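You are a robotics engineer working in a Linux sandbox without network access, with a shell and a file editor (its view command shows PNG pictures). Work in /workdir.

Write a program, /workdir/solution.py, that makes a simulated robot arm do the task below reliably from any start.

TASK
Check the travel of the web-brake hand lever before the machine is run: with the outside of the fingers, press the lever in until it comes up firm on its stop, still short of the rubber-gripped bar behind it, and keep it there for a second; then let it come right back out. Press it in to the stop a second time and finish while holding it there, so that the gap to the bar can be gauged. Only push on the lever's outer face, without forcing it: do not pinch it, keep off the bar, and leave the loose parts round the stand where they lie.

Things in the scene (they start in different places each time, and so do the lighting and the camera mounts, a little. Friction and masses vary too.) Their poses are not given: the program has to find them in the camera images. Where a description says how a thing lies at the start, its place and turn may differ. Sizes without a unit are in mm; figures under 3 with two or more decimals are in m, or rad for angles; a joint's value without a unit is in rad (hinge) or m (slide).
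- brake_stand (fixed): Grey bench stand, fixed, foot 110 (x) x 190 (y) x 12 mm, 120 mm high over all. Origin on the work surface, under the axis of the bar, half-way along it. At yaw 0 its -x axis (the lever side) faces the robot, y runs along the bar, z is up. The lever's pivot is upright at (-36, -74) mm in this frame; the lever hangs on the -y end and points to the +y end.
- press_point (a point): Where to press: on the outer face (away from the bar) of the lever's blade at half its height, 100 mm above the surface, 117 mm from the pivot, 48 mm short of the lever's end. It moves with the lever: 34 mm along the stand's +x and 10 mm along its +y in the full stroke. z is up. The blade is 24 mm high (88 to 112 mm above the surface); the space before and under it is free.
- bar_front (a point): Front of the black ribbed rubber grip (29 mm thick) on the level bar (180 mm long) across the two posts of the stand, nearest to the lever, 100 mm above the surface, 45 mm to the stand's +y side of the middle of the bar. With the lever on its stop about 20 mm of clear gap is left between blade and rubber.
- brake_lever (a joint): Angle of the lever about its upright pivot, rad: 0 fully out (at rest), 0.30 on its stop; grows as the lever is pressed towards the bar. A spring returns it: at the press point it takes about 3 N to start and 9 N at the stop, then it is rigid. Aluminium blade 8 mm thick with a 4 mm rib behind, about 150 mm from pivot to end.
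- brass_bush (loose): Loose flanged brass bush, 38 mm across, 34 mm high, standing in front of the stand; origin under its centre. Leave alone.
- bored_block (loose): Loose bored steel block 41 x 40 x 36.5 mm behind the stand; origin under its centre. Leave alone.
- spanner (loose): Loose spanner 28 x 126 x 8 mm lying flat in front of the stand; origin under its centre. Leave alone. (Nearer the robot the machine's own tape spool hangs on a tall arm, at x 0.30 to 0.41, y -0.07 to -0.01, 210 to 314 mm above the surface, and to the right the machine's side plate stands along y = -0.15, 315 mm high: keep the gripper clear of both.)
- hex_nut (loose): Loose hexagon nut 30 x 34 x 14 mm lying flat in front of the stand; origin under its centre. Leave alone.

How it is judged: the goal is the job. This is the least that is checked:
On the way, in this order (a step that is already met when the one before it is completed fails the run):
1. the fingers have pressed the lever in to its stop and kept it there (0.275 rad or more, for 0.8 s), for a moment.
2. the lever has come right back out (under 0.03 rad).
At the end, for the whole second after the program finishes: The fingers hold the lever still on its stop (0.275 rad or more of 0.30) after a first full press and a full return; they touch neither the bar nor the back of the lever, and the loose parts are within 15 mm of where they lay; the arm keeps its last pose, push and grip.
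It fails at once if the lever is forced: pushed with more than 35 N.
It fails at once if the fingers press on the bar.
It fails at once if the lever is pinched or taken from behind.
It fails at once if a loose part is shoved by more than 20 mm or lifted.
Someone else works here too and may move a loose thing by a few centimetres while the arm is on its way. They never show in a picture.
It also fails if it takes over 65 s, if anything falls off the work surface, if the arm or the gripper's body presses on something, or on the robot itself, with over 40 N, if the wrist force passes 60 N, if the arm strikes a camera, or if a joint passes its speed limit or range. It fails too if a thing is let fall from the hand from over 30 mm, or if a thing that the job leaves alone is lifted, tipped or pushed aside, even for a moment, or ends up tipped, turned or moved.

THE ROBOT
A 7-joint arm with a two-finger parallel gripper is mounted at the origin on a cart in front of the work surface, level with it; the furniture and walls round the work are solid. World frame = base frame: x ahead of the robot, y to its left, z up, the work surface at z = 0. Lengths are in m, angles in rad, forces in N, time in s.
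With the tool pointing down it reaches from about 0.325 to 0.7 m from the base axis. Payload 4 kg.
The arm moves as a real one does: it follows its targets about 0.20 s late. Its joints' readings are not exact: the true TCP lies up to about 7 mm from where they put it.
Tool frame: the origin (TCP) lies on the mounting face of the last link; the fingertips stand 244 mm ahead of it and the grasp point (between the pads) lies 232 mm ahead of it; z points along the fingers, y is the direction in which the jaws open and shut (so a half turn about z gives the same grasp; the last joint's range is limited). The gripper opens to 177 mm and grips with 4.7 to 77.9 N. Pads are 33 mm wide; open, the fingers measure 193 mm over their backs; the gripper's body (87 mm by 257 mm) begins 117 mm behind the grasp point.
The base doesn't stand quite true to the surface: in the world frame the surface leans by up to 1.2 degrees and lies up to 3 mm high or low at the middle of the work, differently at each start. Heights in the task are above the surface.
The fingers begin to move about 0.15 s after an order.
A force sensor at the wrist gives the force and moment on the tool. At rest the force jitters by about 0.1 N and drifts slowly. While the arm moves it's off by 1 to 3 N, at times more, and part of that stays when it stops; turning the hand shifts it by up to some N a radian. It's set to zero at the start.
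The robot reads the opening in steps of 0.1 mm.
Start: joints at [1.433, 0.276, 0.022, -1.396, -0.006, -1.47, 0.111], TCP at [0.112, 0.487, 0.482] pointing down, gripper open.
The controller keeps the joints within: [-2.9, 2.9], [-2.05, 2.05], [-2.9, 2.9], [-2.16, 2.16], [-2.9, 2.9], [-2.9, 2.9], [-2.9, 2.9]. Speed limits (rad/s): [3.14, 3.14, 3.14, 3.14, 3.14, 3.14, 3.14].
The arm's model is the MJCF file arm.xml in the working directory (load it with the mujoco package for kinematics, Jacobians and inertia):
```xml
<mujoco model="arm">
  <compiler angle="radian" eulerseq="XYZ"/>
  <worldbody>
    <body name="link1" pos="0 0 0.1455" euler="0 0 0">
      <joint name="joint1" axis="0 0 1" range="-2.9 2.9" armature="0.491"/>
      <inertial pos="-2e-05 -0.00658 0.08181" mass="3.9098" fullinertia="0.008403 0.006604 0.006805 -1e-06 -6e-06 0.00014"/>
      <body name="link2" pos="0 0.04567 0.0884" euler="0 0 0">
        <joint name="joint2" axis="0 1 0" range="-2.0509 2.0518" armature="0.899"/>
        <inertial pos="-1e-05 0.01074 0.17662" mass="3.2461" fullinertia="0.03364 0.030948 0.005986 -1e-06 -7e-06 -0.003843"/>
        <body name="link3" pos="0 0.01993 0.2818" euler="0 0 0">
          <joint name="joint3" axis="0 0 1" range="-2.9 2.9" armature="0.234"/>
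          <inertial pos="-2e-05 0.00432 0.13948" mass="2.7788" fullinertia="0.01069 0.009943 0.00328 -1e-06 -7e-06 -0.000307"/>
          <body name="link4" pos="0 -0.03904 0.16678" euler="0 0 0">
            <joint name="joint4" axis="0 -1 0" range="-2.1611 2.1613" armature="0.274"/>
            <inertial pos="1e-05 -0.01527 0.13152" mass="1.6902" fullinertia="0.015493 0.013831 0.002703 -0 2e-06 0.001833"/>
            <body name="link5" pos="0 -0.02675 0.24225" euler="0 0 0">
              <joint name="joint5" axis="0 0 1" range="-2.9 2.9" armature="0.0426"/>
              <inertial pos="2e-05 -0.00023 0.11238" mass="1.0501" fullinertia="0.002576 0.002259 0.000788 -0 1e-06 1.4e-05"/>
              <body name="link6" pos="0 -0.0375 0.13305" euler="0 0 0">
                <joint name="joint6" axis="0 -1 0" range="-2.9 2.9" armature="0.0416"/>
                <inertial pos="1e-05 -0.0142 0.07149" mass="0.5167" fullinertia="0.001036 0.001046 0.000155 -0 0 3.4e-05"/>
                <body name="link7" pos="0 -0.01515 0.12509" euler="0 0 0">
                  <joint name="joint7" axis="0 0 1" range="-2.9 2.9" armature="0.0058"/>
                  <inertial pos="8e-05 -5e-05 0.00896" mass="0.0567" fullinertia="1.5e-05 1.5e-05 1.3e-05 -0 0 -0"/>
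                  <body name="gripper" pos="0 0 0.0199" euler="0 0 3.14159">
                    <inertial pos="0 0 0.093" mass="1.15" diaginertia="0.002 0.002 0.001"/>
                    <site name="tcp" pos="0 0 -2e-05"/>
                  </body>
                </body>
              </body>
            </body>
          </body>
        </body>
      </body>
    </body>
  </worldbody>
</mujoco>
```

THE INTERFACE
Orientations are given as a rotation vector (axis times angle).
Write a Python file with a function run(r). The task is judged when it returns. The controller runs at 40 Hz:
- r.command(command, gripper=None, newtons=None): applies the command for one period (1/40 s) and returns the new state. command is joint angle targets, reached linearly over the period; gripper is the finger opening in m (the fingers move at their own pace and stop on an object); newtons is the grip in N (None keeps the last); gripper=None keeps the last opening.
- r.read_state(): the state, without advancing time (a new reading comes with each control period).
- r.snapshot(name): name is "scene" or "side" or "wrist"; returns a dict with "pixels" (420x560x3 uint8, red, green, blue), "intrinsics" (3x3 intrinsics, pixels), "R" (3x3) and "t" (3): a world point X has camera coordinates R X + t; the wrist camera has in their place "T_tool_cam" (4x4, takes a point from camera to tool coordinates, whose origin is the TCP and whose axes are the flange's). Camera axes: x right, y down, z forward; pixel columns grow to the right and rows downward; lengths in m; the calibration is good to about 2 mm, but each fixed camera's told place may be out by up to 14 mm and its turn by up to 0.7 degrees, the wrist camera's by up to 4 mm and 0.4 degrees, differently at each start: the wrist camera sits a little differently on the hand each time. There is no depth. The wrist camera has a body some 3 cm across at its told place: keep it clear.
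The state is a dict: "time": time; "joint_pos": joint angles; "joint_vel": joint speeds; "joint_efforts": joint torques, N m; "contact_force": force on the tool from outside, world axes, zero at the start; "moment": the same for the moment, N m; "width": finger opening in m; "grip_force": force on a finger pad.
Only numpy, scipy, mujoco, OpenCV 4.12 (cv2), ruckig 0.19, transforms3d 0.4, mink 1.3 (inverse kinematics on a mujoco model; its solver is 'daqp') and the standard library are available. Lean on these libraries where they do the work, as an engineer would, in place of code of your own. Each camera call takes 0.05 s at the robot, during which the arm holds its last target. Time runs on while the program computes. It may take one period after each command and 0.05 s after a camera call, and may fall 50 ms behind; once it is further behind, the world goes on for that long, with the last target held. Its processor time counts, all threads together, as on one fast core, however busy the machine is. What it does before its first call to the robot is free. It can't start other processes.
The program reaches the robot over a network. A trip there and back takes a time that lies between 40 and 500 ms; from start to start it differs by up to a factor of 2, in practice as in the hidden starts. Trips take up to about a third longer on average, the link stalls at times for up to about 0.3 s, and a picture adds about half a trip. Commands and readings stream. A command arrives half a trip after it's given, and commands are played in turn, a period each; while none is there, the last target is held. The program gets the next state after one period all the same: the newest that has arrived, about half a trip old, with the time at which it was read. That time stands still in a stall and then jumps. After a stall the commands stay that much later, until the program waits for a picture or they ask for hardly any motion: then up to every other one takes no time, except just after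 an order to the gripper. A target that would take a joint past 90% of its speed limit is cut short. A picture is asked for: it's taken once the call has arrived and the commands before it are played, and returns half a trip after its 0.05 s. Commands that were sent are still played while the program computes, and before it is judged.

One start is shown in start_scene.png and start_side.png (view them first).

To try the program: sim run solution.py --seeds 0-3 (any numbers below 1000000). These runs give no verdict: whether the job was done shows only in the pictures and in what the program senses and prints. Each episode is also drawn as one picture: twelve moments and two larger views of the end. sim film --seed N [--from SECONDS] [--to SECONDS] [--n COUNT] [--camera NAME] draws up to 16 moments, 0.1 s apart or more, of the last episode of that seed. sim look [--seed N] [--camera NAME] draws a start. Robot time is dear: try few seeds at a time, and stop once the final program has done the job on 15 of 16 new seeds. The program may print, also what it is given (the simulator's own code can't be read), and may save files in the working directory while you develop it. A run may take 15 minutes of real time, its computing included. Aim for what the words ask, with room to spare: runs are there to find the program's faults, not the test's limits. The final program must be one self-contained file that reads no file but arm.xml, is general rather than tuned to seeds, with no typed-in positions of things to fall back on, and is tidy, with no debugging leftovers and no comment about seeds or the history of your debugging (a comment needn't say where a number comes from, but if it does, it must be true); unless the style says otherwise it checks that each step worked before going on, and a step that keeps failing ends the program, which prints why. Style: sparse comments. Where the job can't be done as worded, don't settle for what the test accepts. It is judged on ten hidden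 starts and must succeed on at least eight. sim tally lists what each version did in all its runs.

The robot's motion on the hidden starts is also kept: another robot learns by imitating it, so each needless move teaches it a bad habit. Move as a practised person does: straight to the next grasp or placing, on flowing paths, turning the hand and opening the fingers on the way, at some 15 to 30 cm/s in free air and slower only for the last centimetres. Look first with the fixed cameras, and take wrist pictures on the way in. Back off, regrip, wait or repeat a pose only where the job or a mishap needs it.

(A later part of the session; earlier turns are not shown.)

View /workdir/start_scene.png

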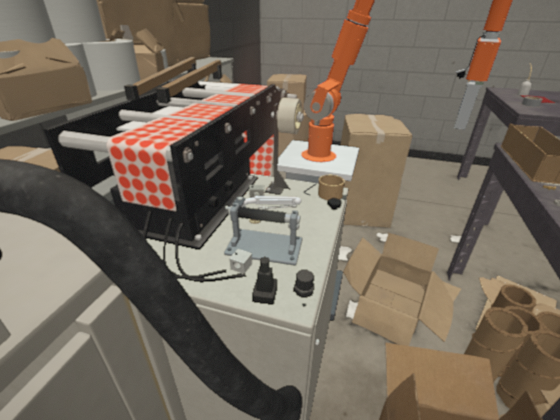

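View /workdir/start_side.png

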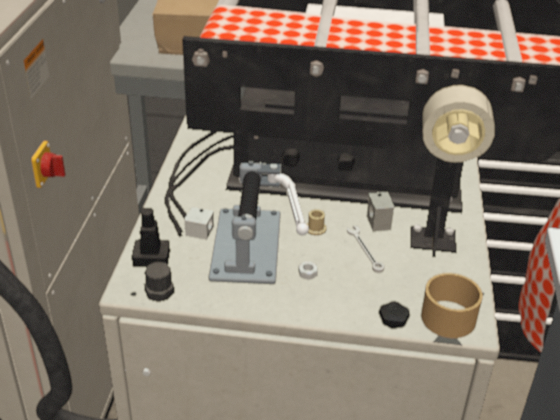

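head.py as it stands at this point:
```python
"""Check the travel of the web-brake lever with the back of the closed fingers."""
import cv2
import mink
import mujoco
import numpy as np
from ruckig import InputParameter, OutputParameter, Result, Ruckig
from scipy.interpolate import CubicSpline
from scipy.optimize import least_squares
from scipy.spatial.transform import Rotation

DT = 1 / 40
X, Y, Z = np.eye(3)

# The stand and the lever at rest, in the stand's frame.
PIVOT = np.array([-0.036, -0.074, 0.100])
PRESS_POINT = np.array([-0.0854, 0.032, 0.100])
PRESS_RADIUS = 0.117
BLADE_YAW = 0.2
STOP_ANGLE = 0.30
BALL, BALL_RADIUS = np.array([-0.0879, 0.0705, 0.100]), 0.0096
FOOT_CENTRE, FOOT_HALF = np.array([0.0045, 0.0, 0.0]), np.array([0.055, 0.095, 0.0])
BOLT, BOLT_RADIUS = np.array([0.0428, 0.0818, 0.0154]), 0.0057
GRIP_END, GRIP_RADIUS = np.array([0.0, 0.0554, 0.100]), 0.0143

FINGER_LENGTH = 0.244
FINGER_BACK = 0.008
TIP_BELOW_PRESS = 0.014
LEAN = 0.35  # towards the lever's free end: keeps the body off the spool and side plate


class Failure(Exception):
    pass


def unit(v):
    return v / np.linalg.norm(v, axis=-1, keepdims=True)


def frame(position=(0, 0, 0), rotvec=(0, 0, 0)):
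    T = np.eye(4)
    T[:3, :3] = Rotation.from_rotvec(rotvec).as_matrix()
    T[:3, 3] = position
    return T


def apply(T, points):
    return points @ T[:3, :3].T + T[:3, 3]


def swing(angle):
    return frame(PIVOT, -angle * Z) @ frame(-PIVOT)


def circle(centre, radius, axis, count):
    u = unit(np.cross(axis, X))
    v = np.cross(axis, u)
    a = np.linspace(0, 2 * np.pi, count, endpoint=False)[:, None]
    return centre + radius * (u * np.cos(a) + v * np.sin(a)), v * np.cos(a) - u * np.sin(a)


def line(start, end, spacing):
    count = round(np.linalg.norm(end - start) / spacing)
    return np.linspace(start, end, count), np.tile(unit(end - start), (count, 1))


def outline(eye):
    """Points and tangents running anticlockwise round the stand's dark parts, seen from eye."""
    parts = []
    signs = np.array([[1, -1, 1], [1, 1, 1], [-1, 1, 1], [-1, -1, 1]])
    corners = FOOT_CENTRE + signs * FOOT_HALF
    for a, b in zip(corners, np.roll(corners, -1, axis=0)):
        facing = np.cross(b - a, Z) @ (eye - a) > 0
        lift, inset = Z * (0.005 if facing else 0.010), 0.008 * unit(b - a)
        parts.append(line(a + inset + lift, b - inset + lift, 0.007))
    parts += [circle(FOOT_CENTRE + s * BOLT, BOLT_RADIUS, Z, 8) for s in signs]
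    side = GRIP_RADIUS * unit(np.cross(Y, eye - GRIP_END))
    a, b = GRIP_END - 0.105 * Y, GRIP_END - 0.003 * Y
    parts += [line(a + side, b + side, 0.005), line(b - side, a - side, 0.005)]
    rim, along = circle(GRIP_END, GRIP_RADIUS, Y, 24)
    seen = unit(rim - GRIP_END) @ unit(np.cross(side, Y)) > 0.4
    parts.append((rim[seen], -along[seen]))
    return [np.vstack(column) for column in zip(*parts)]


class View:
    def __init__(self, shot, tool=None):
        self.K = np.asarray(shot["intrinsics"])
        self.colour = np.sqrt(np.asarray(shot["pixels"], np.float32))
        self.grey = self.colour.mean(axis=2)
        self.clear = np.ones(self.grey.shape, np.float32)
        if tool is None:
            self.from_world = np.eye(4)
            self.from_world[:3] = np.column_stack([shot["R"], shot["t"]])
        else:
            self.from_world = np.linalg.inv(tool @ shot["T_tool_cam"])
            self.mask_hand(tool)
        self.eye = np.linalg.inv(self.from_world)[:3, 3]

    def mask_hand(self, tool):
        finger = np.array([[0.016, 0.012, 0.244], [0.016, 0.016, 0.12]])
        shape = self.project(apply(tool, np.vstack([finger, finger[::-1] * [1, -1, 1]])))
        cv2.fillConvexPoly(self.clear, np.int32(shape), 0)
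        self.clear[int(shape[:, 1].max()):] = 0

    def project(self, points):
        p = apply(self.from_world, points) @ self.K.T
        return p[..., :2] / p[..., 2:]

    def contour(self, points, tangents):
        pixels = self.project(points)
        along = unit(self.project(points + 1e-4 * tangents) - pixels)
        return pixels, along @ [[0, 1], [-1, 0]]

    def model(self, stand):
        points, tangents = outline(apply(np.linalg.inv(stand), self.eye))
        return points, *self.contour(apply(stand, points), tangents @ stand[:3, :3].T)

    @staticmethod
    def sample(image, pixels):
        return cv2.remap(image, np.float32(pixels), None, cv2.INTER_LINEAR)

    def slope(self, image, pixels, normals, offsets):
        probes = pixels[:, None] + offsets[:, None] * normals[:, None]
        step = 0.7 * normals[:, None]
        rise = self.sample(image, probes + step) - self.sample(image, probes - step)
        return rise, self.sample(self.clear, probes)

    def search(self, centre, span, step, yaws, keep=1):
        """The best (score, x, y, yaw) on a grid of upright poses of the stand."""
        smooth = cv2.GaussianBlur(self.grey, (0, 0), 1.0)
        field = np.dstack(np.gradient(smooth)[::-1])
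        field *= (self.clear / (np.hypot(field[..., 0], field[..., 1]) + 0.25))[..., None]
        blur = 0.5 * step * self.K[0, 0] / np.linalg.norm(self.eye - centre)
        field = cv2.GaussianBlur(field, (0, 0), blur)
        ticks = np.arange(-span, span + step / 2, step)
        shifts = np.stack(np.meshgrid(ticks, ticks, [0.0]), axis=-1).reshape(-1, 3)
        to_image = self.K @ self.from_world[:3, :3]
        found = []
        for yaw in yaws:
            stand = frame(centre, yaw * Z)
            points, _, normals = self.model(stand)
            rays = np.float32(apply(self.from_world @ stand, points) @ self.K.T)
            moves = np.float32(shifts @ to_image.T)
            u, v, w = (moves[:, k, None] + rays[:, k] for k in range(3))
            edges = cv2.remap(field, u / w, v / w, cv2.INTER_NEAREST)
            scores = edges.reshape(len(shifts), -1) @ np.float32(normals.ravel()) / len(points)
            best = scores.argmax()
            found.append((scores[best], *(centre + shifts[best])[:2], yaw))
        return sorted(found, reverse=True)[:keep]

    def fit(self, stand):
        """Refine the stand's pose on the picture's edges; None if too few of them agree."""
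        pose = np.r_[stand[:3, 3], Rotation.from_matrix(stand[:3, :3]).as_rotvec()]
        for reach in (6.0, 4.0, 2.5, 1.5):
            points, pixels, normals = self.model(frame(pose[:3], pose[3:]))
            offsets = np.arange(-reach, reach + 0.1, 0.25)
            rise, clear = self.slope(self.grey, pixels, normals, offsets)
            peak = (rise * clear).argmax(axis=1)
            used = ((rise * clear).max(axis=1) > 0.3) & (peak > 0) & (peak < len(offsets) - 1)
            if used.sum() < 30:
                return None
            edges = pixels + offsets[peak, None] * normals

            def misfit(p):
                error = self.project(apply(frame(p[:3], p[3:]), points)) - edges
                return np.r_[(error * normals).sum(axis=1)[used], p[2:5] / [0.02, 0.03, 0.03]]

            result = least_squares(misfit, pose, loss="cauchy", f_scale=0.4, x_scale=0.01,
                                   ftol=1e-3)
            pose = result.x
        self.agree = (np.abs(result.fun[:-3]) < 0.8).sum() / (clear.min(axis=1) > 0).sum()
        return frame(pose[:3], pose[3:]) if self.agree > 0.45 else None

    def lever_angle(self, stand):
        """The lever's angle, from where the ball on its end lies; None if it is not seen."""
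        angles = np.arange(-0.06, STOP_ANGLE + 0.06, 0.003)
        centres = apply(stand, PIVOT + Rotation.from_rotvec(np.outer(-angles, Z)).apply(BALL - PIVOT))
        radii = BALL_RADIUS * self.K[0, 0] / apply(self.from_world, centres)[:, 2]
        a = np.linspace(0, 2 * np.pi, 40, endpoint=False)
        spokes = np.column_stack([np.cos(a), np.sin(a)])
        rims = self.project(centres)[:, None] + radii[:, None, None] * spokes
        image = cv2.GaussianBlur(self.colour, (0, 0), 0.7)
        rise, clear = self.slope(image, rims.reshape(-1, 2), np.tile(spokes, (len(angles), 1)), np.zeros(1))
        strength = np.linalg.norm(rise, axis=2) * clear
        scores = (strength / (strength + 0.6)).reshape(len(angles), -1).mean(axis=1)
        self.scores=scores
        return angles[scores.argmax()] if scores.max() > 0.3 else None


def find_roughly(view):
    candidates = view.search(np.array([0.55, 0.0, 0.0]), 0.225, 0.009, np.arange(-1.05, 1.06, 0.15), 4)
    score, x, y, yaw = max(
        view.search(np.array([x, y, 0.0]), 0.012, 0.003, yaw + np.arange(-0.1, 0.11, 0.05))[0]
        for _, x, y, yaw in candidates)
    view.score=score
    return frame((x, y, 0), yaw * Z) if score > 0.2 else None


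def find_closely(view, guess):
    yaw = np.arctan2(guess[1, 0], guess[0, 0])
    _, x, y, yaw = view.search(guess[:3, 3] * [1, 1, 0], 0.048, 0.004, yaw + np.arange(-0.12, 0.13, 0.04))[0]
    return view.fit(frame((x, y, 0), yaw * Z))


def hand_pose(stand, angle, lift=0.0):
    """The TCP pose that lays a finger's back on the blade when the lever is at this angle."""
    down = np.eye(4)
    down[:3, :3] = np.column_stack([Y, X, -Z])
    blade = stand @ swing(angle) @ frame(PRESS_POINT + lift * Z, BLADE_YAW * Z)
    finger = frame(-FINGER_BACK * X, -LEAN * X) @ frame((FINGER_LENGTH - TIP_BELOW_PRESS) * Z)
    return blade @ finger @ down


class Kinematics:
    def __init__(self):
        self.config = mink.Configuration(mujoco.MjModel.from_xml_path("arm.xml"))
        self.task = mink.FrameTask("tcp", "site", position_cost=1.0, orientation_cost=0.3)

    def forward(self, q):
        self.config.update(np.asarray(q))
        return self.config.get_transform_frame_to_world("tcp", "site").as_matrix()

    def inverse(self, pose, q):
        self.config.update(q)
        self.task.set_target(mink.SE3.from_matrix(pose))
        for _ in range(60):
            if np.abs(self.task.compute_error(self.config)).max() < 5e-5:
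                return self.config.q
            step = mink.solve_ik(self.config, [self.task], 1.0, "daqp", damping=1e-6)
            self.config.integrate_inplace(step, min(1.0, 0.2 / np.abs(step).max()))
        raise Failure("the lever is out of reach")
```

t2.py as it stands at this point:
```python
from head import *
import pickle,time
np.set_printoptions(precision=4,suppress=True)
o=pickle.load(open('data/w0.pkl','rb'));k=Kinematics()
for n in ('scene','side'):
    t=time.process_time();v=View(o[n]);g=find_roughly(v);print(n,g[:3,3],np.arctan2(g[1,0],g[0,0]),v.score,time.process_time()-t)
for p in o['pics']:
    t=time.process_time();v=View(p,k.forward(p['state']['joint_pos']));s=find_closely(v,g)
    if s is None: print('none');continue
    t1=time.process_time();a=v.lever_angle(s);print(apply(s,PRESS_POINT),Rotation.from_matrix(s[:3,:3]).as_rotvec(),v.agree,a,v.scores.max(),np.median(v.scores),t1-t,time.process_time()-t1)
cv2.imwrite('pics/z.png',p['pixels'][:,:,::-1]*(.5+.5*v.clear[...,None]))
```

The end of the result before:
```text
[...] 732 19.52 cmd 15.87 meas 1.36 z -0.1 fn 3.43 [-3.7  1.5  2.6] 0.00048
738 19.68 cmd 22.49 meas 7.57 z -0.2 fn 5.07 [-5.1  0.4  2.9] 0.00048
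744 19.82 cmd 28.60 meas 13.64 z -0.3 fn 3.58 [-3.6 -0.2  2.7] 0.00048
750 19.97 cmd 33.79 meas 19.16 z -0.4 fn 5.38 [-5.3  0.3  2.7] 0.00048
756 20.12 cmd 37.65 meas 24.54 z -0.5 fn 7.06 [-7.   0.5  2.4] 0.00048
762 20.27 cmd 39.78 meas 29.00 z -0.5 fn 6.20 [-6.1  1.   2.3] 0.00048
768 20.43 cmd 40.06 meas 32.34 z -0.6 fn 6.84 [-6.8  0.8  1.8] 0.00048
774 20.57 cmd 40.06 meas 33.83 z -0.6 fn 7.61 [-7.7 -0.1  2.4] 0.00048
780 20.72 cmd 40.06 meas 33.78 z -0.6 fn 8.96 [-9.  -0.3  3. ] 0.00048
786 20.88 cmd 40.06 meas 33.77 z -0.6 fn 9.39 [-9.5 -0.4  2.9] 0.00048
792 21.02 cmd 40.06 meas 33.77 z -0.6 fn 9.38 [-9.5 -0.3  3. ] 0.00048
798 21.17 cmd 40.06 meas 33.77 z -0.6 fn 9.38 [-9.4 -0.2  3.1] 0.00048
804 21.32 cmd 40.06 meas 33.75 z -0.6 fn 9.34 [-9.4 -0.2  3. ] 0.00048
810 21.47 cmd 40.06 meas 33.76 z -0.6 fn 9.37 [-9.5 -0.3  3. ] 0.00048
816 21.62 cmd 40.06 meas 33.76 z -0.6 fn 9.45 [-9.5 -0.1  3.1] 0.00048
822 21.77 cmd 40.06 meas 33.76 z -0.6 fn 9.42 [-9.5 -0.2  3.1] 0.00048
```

```bash
cd /workdir; python -c "
import pickle,cv2,numpy as np
o=pickle.load(open('data/r0.pkl','rb'))
P=[p[1]['pixels'][:,:,::-1] for p in o['pics']];print([p[0] for p in o['pics']])
c=lambda im,x,y:cv2.resize(im[y:y+240,x:x+300],None,fx=3,fy=3,interpolation=cv2.INTER_CUBIC)
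cv2.imwrite('pics/m.png',np.vstack([np.hstack([c(P[1],200,90),c(P[3],200,90)]),np.hstack([c(P[5],200,90),c(P[4],150,70)])]))"
```

View /workdir/pics/m.png

View /workdir/pics/film_3_1.png

```text
['side', 'wrist', 'wrist', 'wrist', 'side', 'wrist']
```

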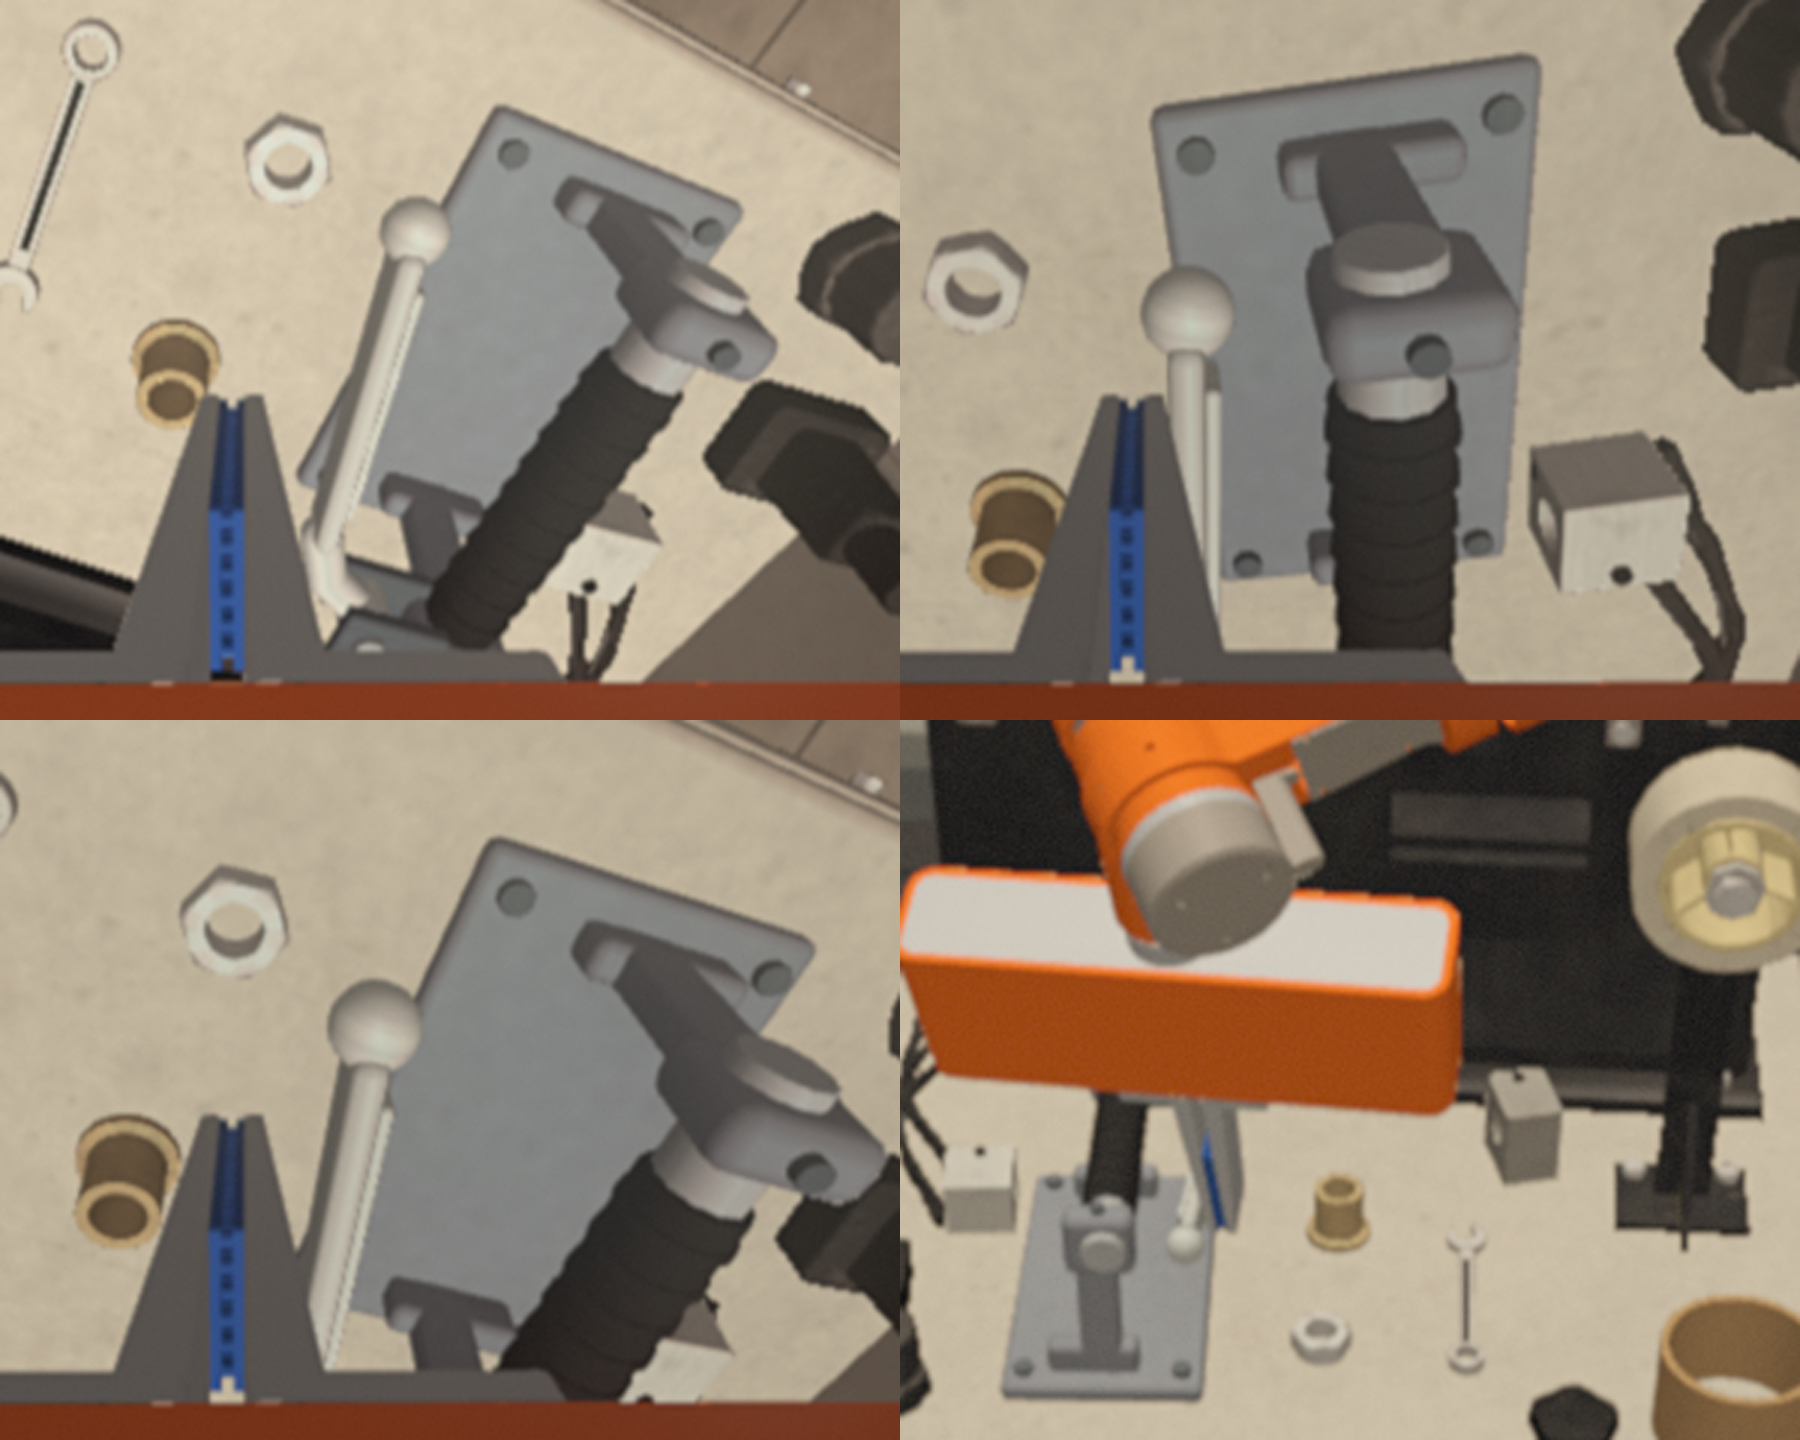

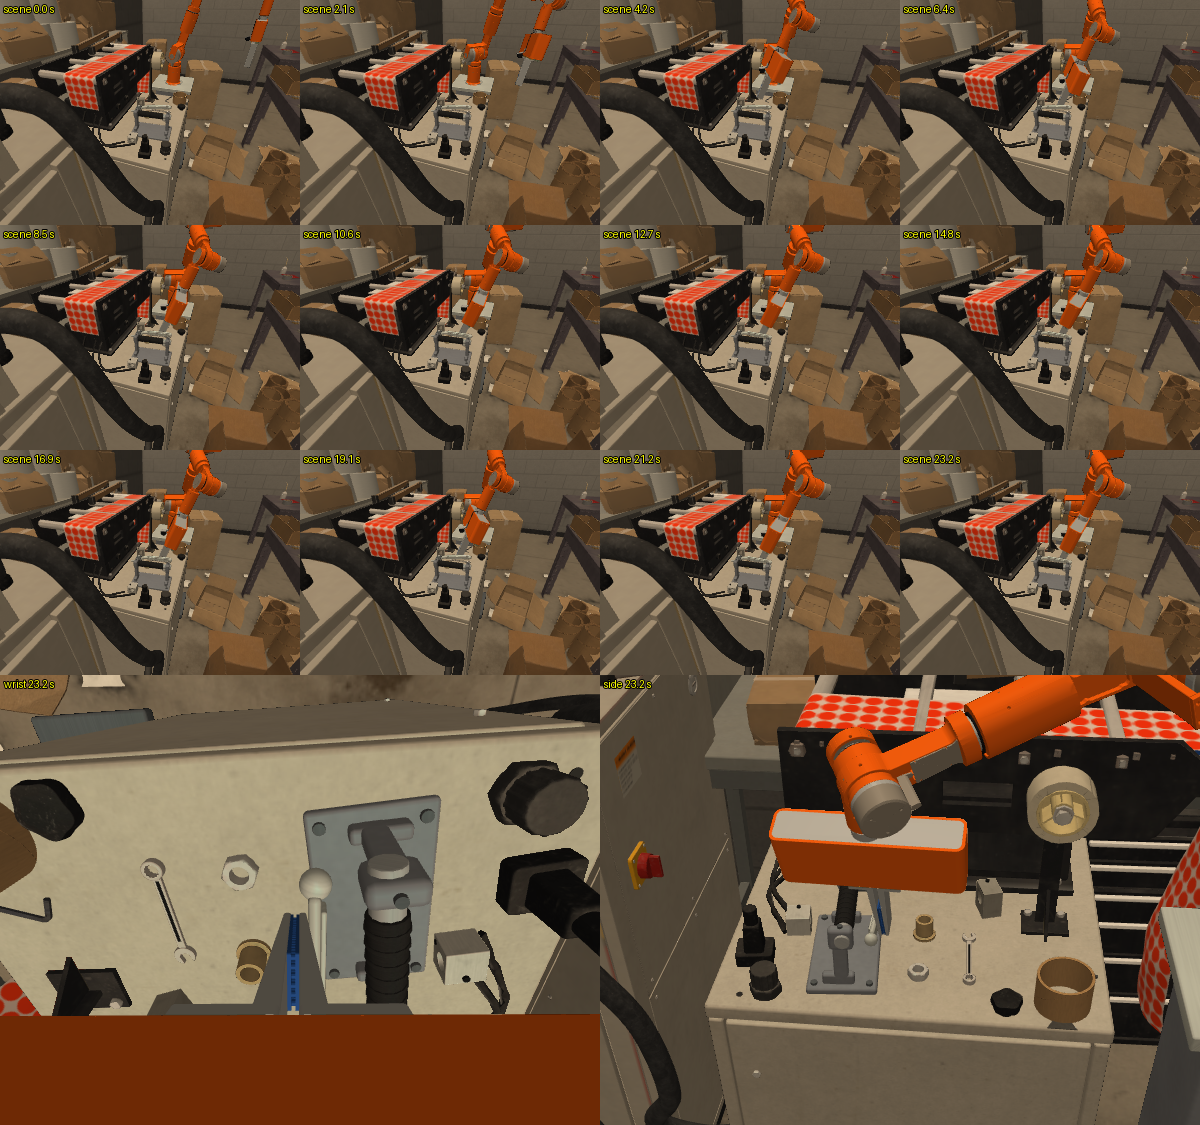

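```bash
cd /workdir; cat > solution.py <<'E'
"""Check the travel of the web-brake lever with the back of the closed fingers."""
from collections import deque

import cv2
import mink
import mujoco
import numpy as np
from ruckig import InputParameter, OutputParameter, Result, Ruckig
from scipy.interpolate import CubicSpline, PchipInterpolator
from scipy.optimize import least_squares
from scipy.spatial.transform import Rotation

DT = 1 / 40
X, Y, Z = np.eye(3)

# The stand and the lever at rest, in the stand's frame.
PIVOT = np.array([-0.036, -0.074, 0.100])
PRESS_POINT = np.array([-0.0854, 0.032, 0.100])
BLADE_YAW = 0.2
BALL, BALL_RADIUS = np.array([-0.0879, 0.0705, 0.100]), 0.0096
FOOT_CENTRE, FOOT_HALF = np.array([0.0045, 0.0, 0.0]), np.array([0.055, 0.095, 0.0])
BOLT, BOLT_RADIUS = np.array([0.0428, 0.0818, 0.0154]), 0.0057
GRIP_END, GRIP_RADIUS = np.array([0.0, 0.0554, 0.100]), 0.0143
STOP_ANGLE = 0.30
PRESS_RADIUS = np.linalg.norm(PRESS_POINT - PIVOT)
STROKE = STOP_ANGLE * PRESS_RADIUS

CONTACT_DEPTH = 0.230  # from the TCP to the spot on the finger that meets the blade
FINGER_BACK = 0.008
LEAN = 0.35  # towards the lever's free end: keeps the body off the spool and side plate
HOVER_GAP, HOVER_LIFT = 0.025, 0.075
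ENTRY_GAP = 0.006
RELEASE_GAP = 0.008

AIR_SPEED, DESCENT_SPEED, STROKE_SPEED, CREEP_SPEED = 0.30, 0.15, 0.045, 0.007
FIRM_FORCES = (14.0, 18.0)
BUMP_FORCE = 12.0
MAX_LEAD = 0.011  # of the target over the finger; bounds the push if readings stall
HOLD_TIME = 1.2


class Failure(Exception):
    pass


def unit(v):
    return v / np.linalg.norm(v, axis=-1, keepdims=True)


def frame(position=(0, 0, 0), rotvec=(0, 0, 0)):
    T = np.eye(4)
    T[:3, :3] = Rotation.from_rotvec(rotvec).as_matrix()
    T[:3, 3] = position
    return T


def apply(T, points):
    return points @ T[:3, :3].T + T[:3, 3]


def circle(centre, radius, axis, count):
    u = unit(np.cross(axis, X))
    v = np.cross(axis, u)
    a = np.linspace(0, 2 * np.pi, count, endpoint=False)[:, None]
    return centre + radius * (u * np.cos(a) + v * np.sin(a)), v * np.cos(a) - u * np.sin(a)


def line(start, end, spacing):
    count = round(np.linalg.norm(end - start) / spacing)
    return np.linspace(start, end, count), np.tile(unit(end - start), (count, 1))


def outline(eye):
    """Points and tangents running anticlockwise round the foot, bolts and grip, seen from eye."""
    parts = []
    signs = np.array([[1, -1, 1], [1, 1, 1], [-1, 1, 1], [-1, -1, 1]])
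    corners = FOOT_CENTRE + signs * FOOT_HALF
    for a, b in zip(corners, np.roll(corners, -1, axis=0)):
        facing = np.cross(b - a, Z) @ (eye - a) > 0
        lift, inset = Z * (0.005 if facing else 0.010), 0.008 * unit(b - a)
        parts.append(line(a + inset + lift, b - inset + lift, 0.007))
    parts += [circle(FOOT_CENTRE + s * BOLT, BOLT_RADIUS, Z, 8) for s in signs]
    side = GRIP_RADIUS * unit(np.cross(Y, eye - GRIP_END))
    a, b = GRIP_END - 0.105 * Y, GRIP_END - 0.003 * Y
    parts += [line(a + side, b + side, 0.005), line(b - side, a - side, 0.005)]
    rim, along = circle(GRIP_END, GRIP_RADIUS, Y, 24)
    seen = unit(rim - GRIP_END) @ unit(np.cross(side, Y)) > 0.4
    parts.append((rim[seen], -along[seen]))
    return [np.vstack(column) for column in zip(*parts)]


def sample(image, pixels):
    return cv2.remap(image, np.float32(pixels), None, cv2.INTER_LINEAR)


class View:
    """One picture and its camera; tool is the TCP pose for a wrist picture."""

    def __init__(self, shot, tool=None):
        self.K = np.asarray(shot["intrinsics"])
        self.colour = np.sqrt(np.asarray(shot["pixels"], np.float32))
        self.grey = self.colour.mean(axis=2)
        self.clear = np.ones_like(self.grey)
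        if tool is None:
            self.from_world = np.eye(4)
            self.from_world[:3] = np.column_stack([shot["R"], shot["t"]])
        else:
            self.from_world = np.linalg.inv(tool @ shot["T_tool_cam"])
            self.mask_hand(tool)
        self.eye = np.linalg.inv(self.from_world)[:3, 3]

    def mask_hand(self, tool):
        edge = np.array([[0.016, 0.012, 0.244], [0.016, 0.016, 0.120]])
        shape = self.project(apply(tool, np.vstack([edge, edge[::-1] * [1, -1, 1]])))
        cv2.fillConvexPoly(self.clear, np.int32(shape), 0)
        self.clear[int(shape[:, 1].max()):] = 0

    def project(self, points):
        p = apply(self.from_world, points) @ self.K.T
        return p[..., :2] / p[..., 2:]

    def model(self, stand):
        """The outline's points, their pixels and their dark-to-light normals in the picture."""
        points, tangents = outline(apply(np.linalg.inv(stand), self.eye))
        pixels = self.project(apply(stand, points))
        along = unit(self.project(apply(stand, points + 1e-4 * tangents)) - pixels)
        return points, pixels, along @ [[0, 1], [-1, 0]]

    def search(self, centre, span, step, yaws):
        """The best (score, x, y, yaw) for each yaw on a grid of stand places, best first."""
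        field = np.dstack(np.gradient(cv2.GaussianBlur(self.grey, (0, 0), 1.0))[::-1])
        field *= (self.clear / (np.hypot(field[..., 0], field[..., 1]) + 0.25))[..., None]
        blur = 0.5 * step * self.K[0, 0] / np.linalg.norm(self.eye - centre)
        field = cv2.GaussianBlur(field, (0, 0), blur)
        ticks = np.arange(-span, span + step / 2, step)
        shifts = np.stack(np.meshgrid(ticks, ticks, [0.0]), axis=-1).reshape(-1, 3)
        moves = np.float32(shifts @ (self.K @ self.from_world[:3, :3]).T)
        found = []
        for yaw in yaws:
            stand = frame(centre, yaw * Z)
            points, _, normals = self.model(stand)
            rays = np.float32(apply(self.from_world @ stand, points) @ self.K.T)
            u, v, w = (moves[:, k, None] + rays[:, k] for k in range(3))
            edges = cv2.remap(field, u / w, v / w, cv2.INTER_NEAREST)
            scores = edges.reshape(len(shifts), -1) @ np.float32(normals.ravel()) / len(points)
            best = scores.argmax()
            found.append((scores[best], *(centre + shifts[best])[:2], yaw))
        return sorted(found, reverse=True)

    def fit(self, stand):
        """Refine the stand's pose on the picture's edges; None if too few of them agree."""
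        pose = np.r_[stand[:3, 3], Rotation.from_matrix(stand[:3, :3]).as_rotvec()]
        for reach in (6.0, 4.0, 2.5, 1.5):
            points, pixels, normals = self.model(frame(pose[:3], pose[3:]))
            offsets = np.arange(-reach, reach + 0.1, 0.25)
            probes = pixels[:, None] + offsets[:, None] * normals[:, None]
            step = 0.7 * normals[:, None]
            clear = sample(self.clear, probes)
            rise = (sample(self.grey, probes + step) - sample(self.grey, probes - step)) * clear
            peak = rise.argmax(axis=1)
            used = (rise.max(axis=1) > 0.3) & (peak > 0) & (peak < len(offsets) - 1)
            if used.sum() < 30:
                return None
            edges = pixels + offsets[peak, None] * normals

            def misfit(p):
                error = self.project(apply(frame(p[:3], p[3:]), points)) - edges
                upright = p[2:5] / [0.02, 0.03, 0.03]
                return np.r_[(error * normals).sum(axis=1)[used], upright]

            result = least_squares(misfit, pose, loss="cauchy", f_scale=0.4, x_scale=0.01,
                                   ftol=1e-3)
            pose = result.x
        agreeing = (np.abs(result.fun[:-3]) < 0.8).sum() / (clear.min(axis=1) > 0).sum()
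        return frame(pose[:3], pose[3:]) if agreeing > 0.4 else None

    def lever_angle(self, stand):
        """The lever's angle from the ball on its end; None if that is not seen."""
        stand = self.fit(stand)
        if stand is None:
            return None
        angles = np.arange(-0.06, STOP_ANGLE + 0.06, 0.002)
        swings = Rotation.from_rotvec(np.outer(-angles, Z))
        centres = apply(stand, PIVOT + swings.apply(BALL - PIVOT))
        radii = BALL_RADIUS * self.K[0, 0] / apply(self.from_world, centres)[:, 2]
        a = np.linspace(0, 2 * np.pi, 40, endpoint=False)
        spokes = radii[:, None, None] * np.column_stack([np.cos(a), np.sin(a)])
        pixels = self.project(centres)[:, None]
        image = cv2.GaussianBlur(self.colour, (0, 0), 0.7)
        core, flank, inside, outside = (sample(image, pixels + share * spokes)
                                        for share in (0.35, 0.8, 0.95, 1.05))
        rim = np.linalg.norm(outside - inside, axis=2)
        dome = np.tanh((core - flank).mean(axis=2) / 0.5)
        scores = (rim / (rim + 0.6) + 0.4 * dome).mean(axis=1)
        return angles[scores.argmax()] if scores.max() > 0.5 else None


def find_from_afar(r):
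    for camera in ("side", "scene", "side"):
        view = View(r.snapshot(camera))
        candidates = view.search(0.55 * X, 0.225, 0.009, np.linspace(-1.05, 1.05, 15))
        score, x, y, yaw = max(
            view.search(np.array([x, y, 0]), 0.012, 0.003, yaw + np.linspace(-0.1, 0.1, 5))[0]
            for _, x, y, yaw in candidates[:3])
        if score > 0.3:
            return frame((x, y, 0), yaw * Z)
    raise Failure("the fixed cameras do not show the stand")


def find_from_above(arm, guess):
    yaws = np.arctan2(guess[1, 0], guess[0, 0]) + np.linspace(-0.12, 0.12, 7)
    for _ in range(3):
        view = arm.look()
        _, x, y, yaw = view.search(guess[:3, 3] * [1, 1, 0], 0.048, 0.004, yaws)[0]
        stand = view.fit(frame((x, y, 0), yaw * Z))
        if stand is not None:
            return stand
    raise Failure("the wrist camera does not show the stand where the fixed camera did")


def hand_pose(stand, travel, lift=0.0):
    """The TCP pose with a finger's back flat to the blade, this far along the stroke."""
    angle = np.clip(travel / PRESS_RADIUS, 0, STOP_ANGLE)
    blade = stand @ frame(PIVOT, -angle * Z) @ frame(PRESS_POINT - PIVOT, BLADE_YAW * Z)
    finger = frame((travel - angle * PRESS_RADIUS - FINGER_BACK) * X + lift * Z, -LEAN * X)
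    return blade @ finger @ frame(CONTACT_DEPTH * Z, np.pi * unit(X + Y))


def contact_spot(tool):
    return apply(tool, CONTACT_DEPTH * Z + FINGER_BACK * Y)


class Arm:
    """Runs the arm along a joint path that is measured in metres of fingertip travel."""

    def __init__(self, r):
        self.r = r
        self.config = mink.Configuration(mujoco.MjModel.from_xml_path("arm.xml"))
        self.task = mink.FrameTask("tcp", "site", position_cost=1.0, orientation_cost=0.3)
        self.planner, self.motion = Ruckig(1, DT), InputParameter(1)
        self.state = r.read_state()
        self.target = np.array(self.state["joint_pos"])
        self.forces = deque([self.state["contact_force"]], maxlen=4)
        self.path = None
        self.tare()

    def forward(self, q):
        self.config.update(np.asarray(q))
        return self.config.get_transform_frame_to_world("tcp", "site").as_matrix()

    def inverse(self, pose, q):
        self.config.update(q)
        self.task.set_target(mink.SE3.from_matrix(pose))
        for _ in range(60):
            if np.abs(self.task.compute_error(self.config)).max() < 5e-5:
                return self.config.q
            step = mink.solve_ik(self.config, [self.task], 1.0, "daqp", damping=1e-6)
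            self.config.integrate_inplace(step, 0.2 / max(0.2, np.abs(step).max()))
        raise Failure("the lever is out of reach")

    def tool(self):
        return self.forward(self.state["joint_pos"])

    def tare(self):
        self.bias = np.mean(self.forces, axis=0)

    def force(self):
        return np.mean(self.forces, axis=0) - self.bias

    def push(self):
        return -self.force() @ self.tool()[:3, 1]

    def bumped(self):
        return np.linalg.norm(self.force()) > BUMP_FORCE

    def look(self):
        shot = self.r.snapshot("wrist")
        self.state = self.r.read_state()
        return View(shot, self.tool())

    def set_path(self, path):
        self.path = path
        self.motion.current_position = [path.x[0]]
        self.rest()

    def rest(self):
        self.motion.current_velocity = self.motion.current_acceleration = [0.0]

    @property
    def place(self):
        return self.motion.current_position[0]

    def send(self):
        self.state = self.r.command(self.target, gripper=0.0)
        self.forces.append(self.state["contact_force"])

    def wait_until(self, time):
        self.rest()
        while self.state["time"] < time:
            self.send()

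    def wait(self, seconds):
        self.wait_until(self.state["time"] + seconds)

    def move(self, goal, speed, end_speed=0.0, stop=lambda: False):
        """Go to a place on the path; False if stop() cut the move short."""
        self.motion.target_position, self.motion.target_velocity = [goal], [end_speed]
        self.motion.max_velocity = [speed]
        self.motion.max_acceleration, self.motion.max_jerk = [0.6], [2.5]
        output = OutputParameter(1)
        while not stop():
            result = self.planner.update(self.motion, output)
            output.pass_to_input(self.motion)
            self.target = self.path(self.place)
            self.send()
            if result != Result.Working:
                return True
        self.rest()
        return False

    def creep(self, distance):
        self.motion.current_position = [self.place + distance]
        self.target = self.path(self.place)
        self.send()


def go_to_hover(arm, stand):
    pose, start = hand_pose(stand, -HOVER_GAP, HOVER_LIFT), arm.target
    seed = start.copy()
    seed[[0, 6]] += np.arctan2(pose[1, 3], pose[0, 3]) - start[0]
    joints = np.linspace(start, arm.inverse(pose, seed), 10)
    spots = [contact_spot(arm.forward(q)) for q in joints]
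    lengths = np.r_[0, np.linalg.norm(np.diff(spots, axis=0), axis=1).cumsum()]
    arm.set_path(CubicSpline(lengths, joints))
    if not arm.move(lengths[-1], AIR_SPEED, stop=arm.bumped):
        raise Failure("the hand met something on its way to the stand")


def press_path(arm, stand):
    """A curve from here down to the blade, then the stroke; place 0 touches the lever."""
    here = arm.forward(arm.target)
    controls = [here] + [hand_pose(stand, -gap, lift) for gap, lift in
                         ((0.020, 0.035), (0.020, 0.0), (ENTRY_GAP, 0.0))]
    turn = Rotation.from_matrix(here[:3, :3] @ controls[-1][:3, :3].T).as_rotvec()
    poses = []
    for t in np.linspace(0, 1, 12)[1:]:
        weights = [(1 - t) ** 3, 3 * t * (1 - t) ** 2, 3 * t * t * (1 - t), t ** 3]
        pose = frame(rotvec=turn * weights[0]) @ controls[-1]
        pose[:3, 3] += np.dot(weights, [contact_spot(c) for c in controls]) - contact_spot(pose)
        poses.append(pose)
    spots = [contact_spot(pose) for pose in [here] + poses]
    lengths = np.r_[0, np.linalg.norm(np.diff(spots, axis=0), axis=1).cumsum()]
    travels = np.linspace(0, 1.75 * STROKE, 8)
    joints = [arm.target]
    for pose in poses + [hand_pose(stand, travel) for travel in travels]:
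        joints.append(arm.inverse(pose, joints[-1]))
    return PchipInterpolator(np.r_[lengths - lengths[-1] - ENTRY_GAP, travels], joints)


def come_down_to_lever(arm, stand):
    for _ in range(2):
        arm.wait(0.25)
        arm.tare()
        stand = find_from_above(arm, stand)
        arm.set_path(press_path(arm, stand))
        if arm.move(-ENTRY_GAP, DESCENT_SPEED, STROKE_SPEED, stop=arm.bumped):
            return stand
        arm.move(arm.path.x[0], DESCENT_SPEED)
    raise Failure("the fingers keep meeting something on the way down to the lever")


def finger_travel(arm, stand):
    spot = apply(np.linalg.inv(stand), contact_spot(arm.tool())) - PIVOT
    rest = PRESS_POINT - PIVOT
    return PRESS_RADIUS * (np.arctan2(rest[1], rest[0]) - np.arctan2(spot[1], spot[0]))


def press(arm, stand, stop_travel):
    """Press the lever on to its stop; returns the time from which it has been there."""
    arm.move(stop_travel + 0.004, STROKE_SPEED, CREEP_SPEED,
             stop=lambda: arm.push() > FIRM_FORCES[0])
    for firm in FIRM_FORCES:
        while (arm.push() < firm and arm.place < arm.path.x[-1]
               and arm.place - finger_travel(arm, stand) < MAX_LEAD):
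            arm.creep(DT * CREEP_SPEED * np.interp(firm - arm.push(), (0, 5), (0.4, 1)))
        since = arm.state["time"]
        arm.wait(0.3)
        angle = arm.look().lever_angle(stand)
        if angle is None:
            on_stop = abs(finger_travel(arm, stand) - STROKE) < 0.007
        else:
            on_stop = angle > STOP_ANGLE - 0.018
        if on_stop and arm.push() > FIRM_FORCES[0] - 2:
            print(f"on the stop with {arm.push():.0f} N, {describe(angle)}")
            return since
    reason = f"the lever does not come up on its stop: {arm.push():.0f} N, {describe(angle)}"
    arm.move(-RELEASE_GAP, STROKE_SPEED)
    raise Failure(reason)


def release(arm, stand, stop_travel):
    arm.move(stop_travel - STROKE - RELEASE_GAP, STROKE_SPEED)
    for _ in range(4):
        arm.wait(0.2)
        angle = arm.look().lever_angle(stand)
        free = arm.push() < 2.5 and finger_travel(arm, stand) < stop_travel - STROKE
        if free and (angle is None or angle < 0.025):
            print(f"let out, {describe(angle)}")
            return
    raise Failure(f"the lever does not come right back out: {describe(angle)}")


def describe(angle):
    return "lever not seen" if angle is None else f"lever seen at {angle:.3f} rad"


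def run(r):
    arm = Arm(r)
    try:
        stand = find_from_afar(r)
        go_to_hover(arm, stand)
        stand = come_down_to_lever(arm, stand)
        arm.wait_until(press(arm, stand, STROKE) + HOLD_TIME)
        stop_travel = finger_travel(arm, stand)
        release(arm, stand, stop_travel)
        press(arm, stand, stop_travel)
    except Failure as reason:
        print(f"stopped: {reason}")
E
cat > t3.py <<'E'
import solution as S,pickle,numpy as np,head,re
src=open('solution.py').read().replace("        return angles[scores.argmax()]","        self.sc=scores;self.an=angles\n        return angles[scores.argmax()]")
exec(src,S.__dict__)
k=head.Kinematics()
o=pickle.load(open('data/w0.pkl','rb'));st=S.frame([.6685,-.0239,.0075],[.012,-.008,-.389])
def t(p,q,st):
    v=S.View(p,k.forward(q));a=v.lever_angle(st);b=v.an[v.sc.argmax()];print(a,v.sc.max(),v.sc[abs(v.an-b)>.05].max())
for p in o['pics']:t(p,p['state']['joint_pos'],st)
o=pickle.load(open('data/r0.pkl','rb'))
for n,p,s,_ in o['pics']:
    if n=='wrist':t(p,s['joint_pos'],o['extra']['stand'])
print(abs(S.hand_pose(st,.01)-head.hand_pose(st,.01/.117)).max())
# spool / plate clearance of the gripper body over stand poses
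g=np.stack(np.meshgrid(np.linspace(-.0435,.0435,5),np.linspace(-.1285,.1285,12),np.linspace(0,.115,6)),-1).reshape(-1,3)
for x,y,yaw in [(.68,.02,0),(.65,0,.05),(.64,-.03,.1),(.65,-.04,-.5)]:
    P=np.vstack([S.apply(S.hand_pose(S.frame((x,y,0),(0,0,yaw)),tr,l),g) for tr,l in [(-.025,.075),(-.02,.02),(-.012,0),(.035,0)]])
    d=np.linalg.norm(np.maximum(0,np.maximum([.3,-.07,.21]-P,P-[.41,-.01,.314])),axis=1).min();print(x,y,yaw,d,P[:,1].min()+.15)
E
python t3.py
```

```text
-0.009999999999999953 0.9406616 0.508979
0.008000000000000063 0.96676797 0.34461293
-0.00599999999999995 0.9930584 0.49923664
0.010000000000000064 0.78943473 0.45419484
-0.00599999999999995 0.8316515 0.45925722
0.0020000000000000573 0.9088882 0.62685287
-0.003999999999999948 0.8437754 0.41761914
-0.00599999999999995 0.98354214 0.48215324
-0.0019999999999999463 1.0469326 0.40003997
0.2980000000000003 0.9807707 0.24326158
-0.003999999999999948 1.0455481 0.30454117
3.8006711253535386e-05
0.68 0.02 0 0.0389971360929533 0.16851393205743928
0.65 0 0.05 0.0 0.13635102131564208
0.64 -0.03 0.1 0.0 0.09422222591230514
0.65 -0.04 -0.5 0.0891664811729388 0.10248779645695455
```

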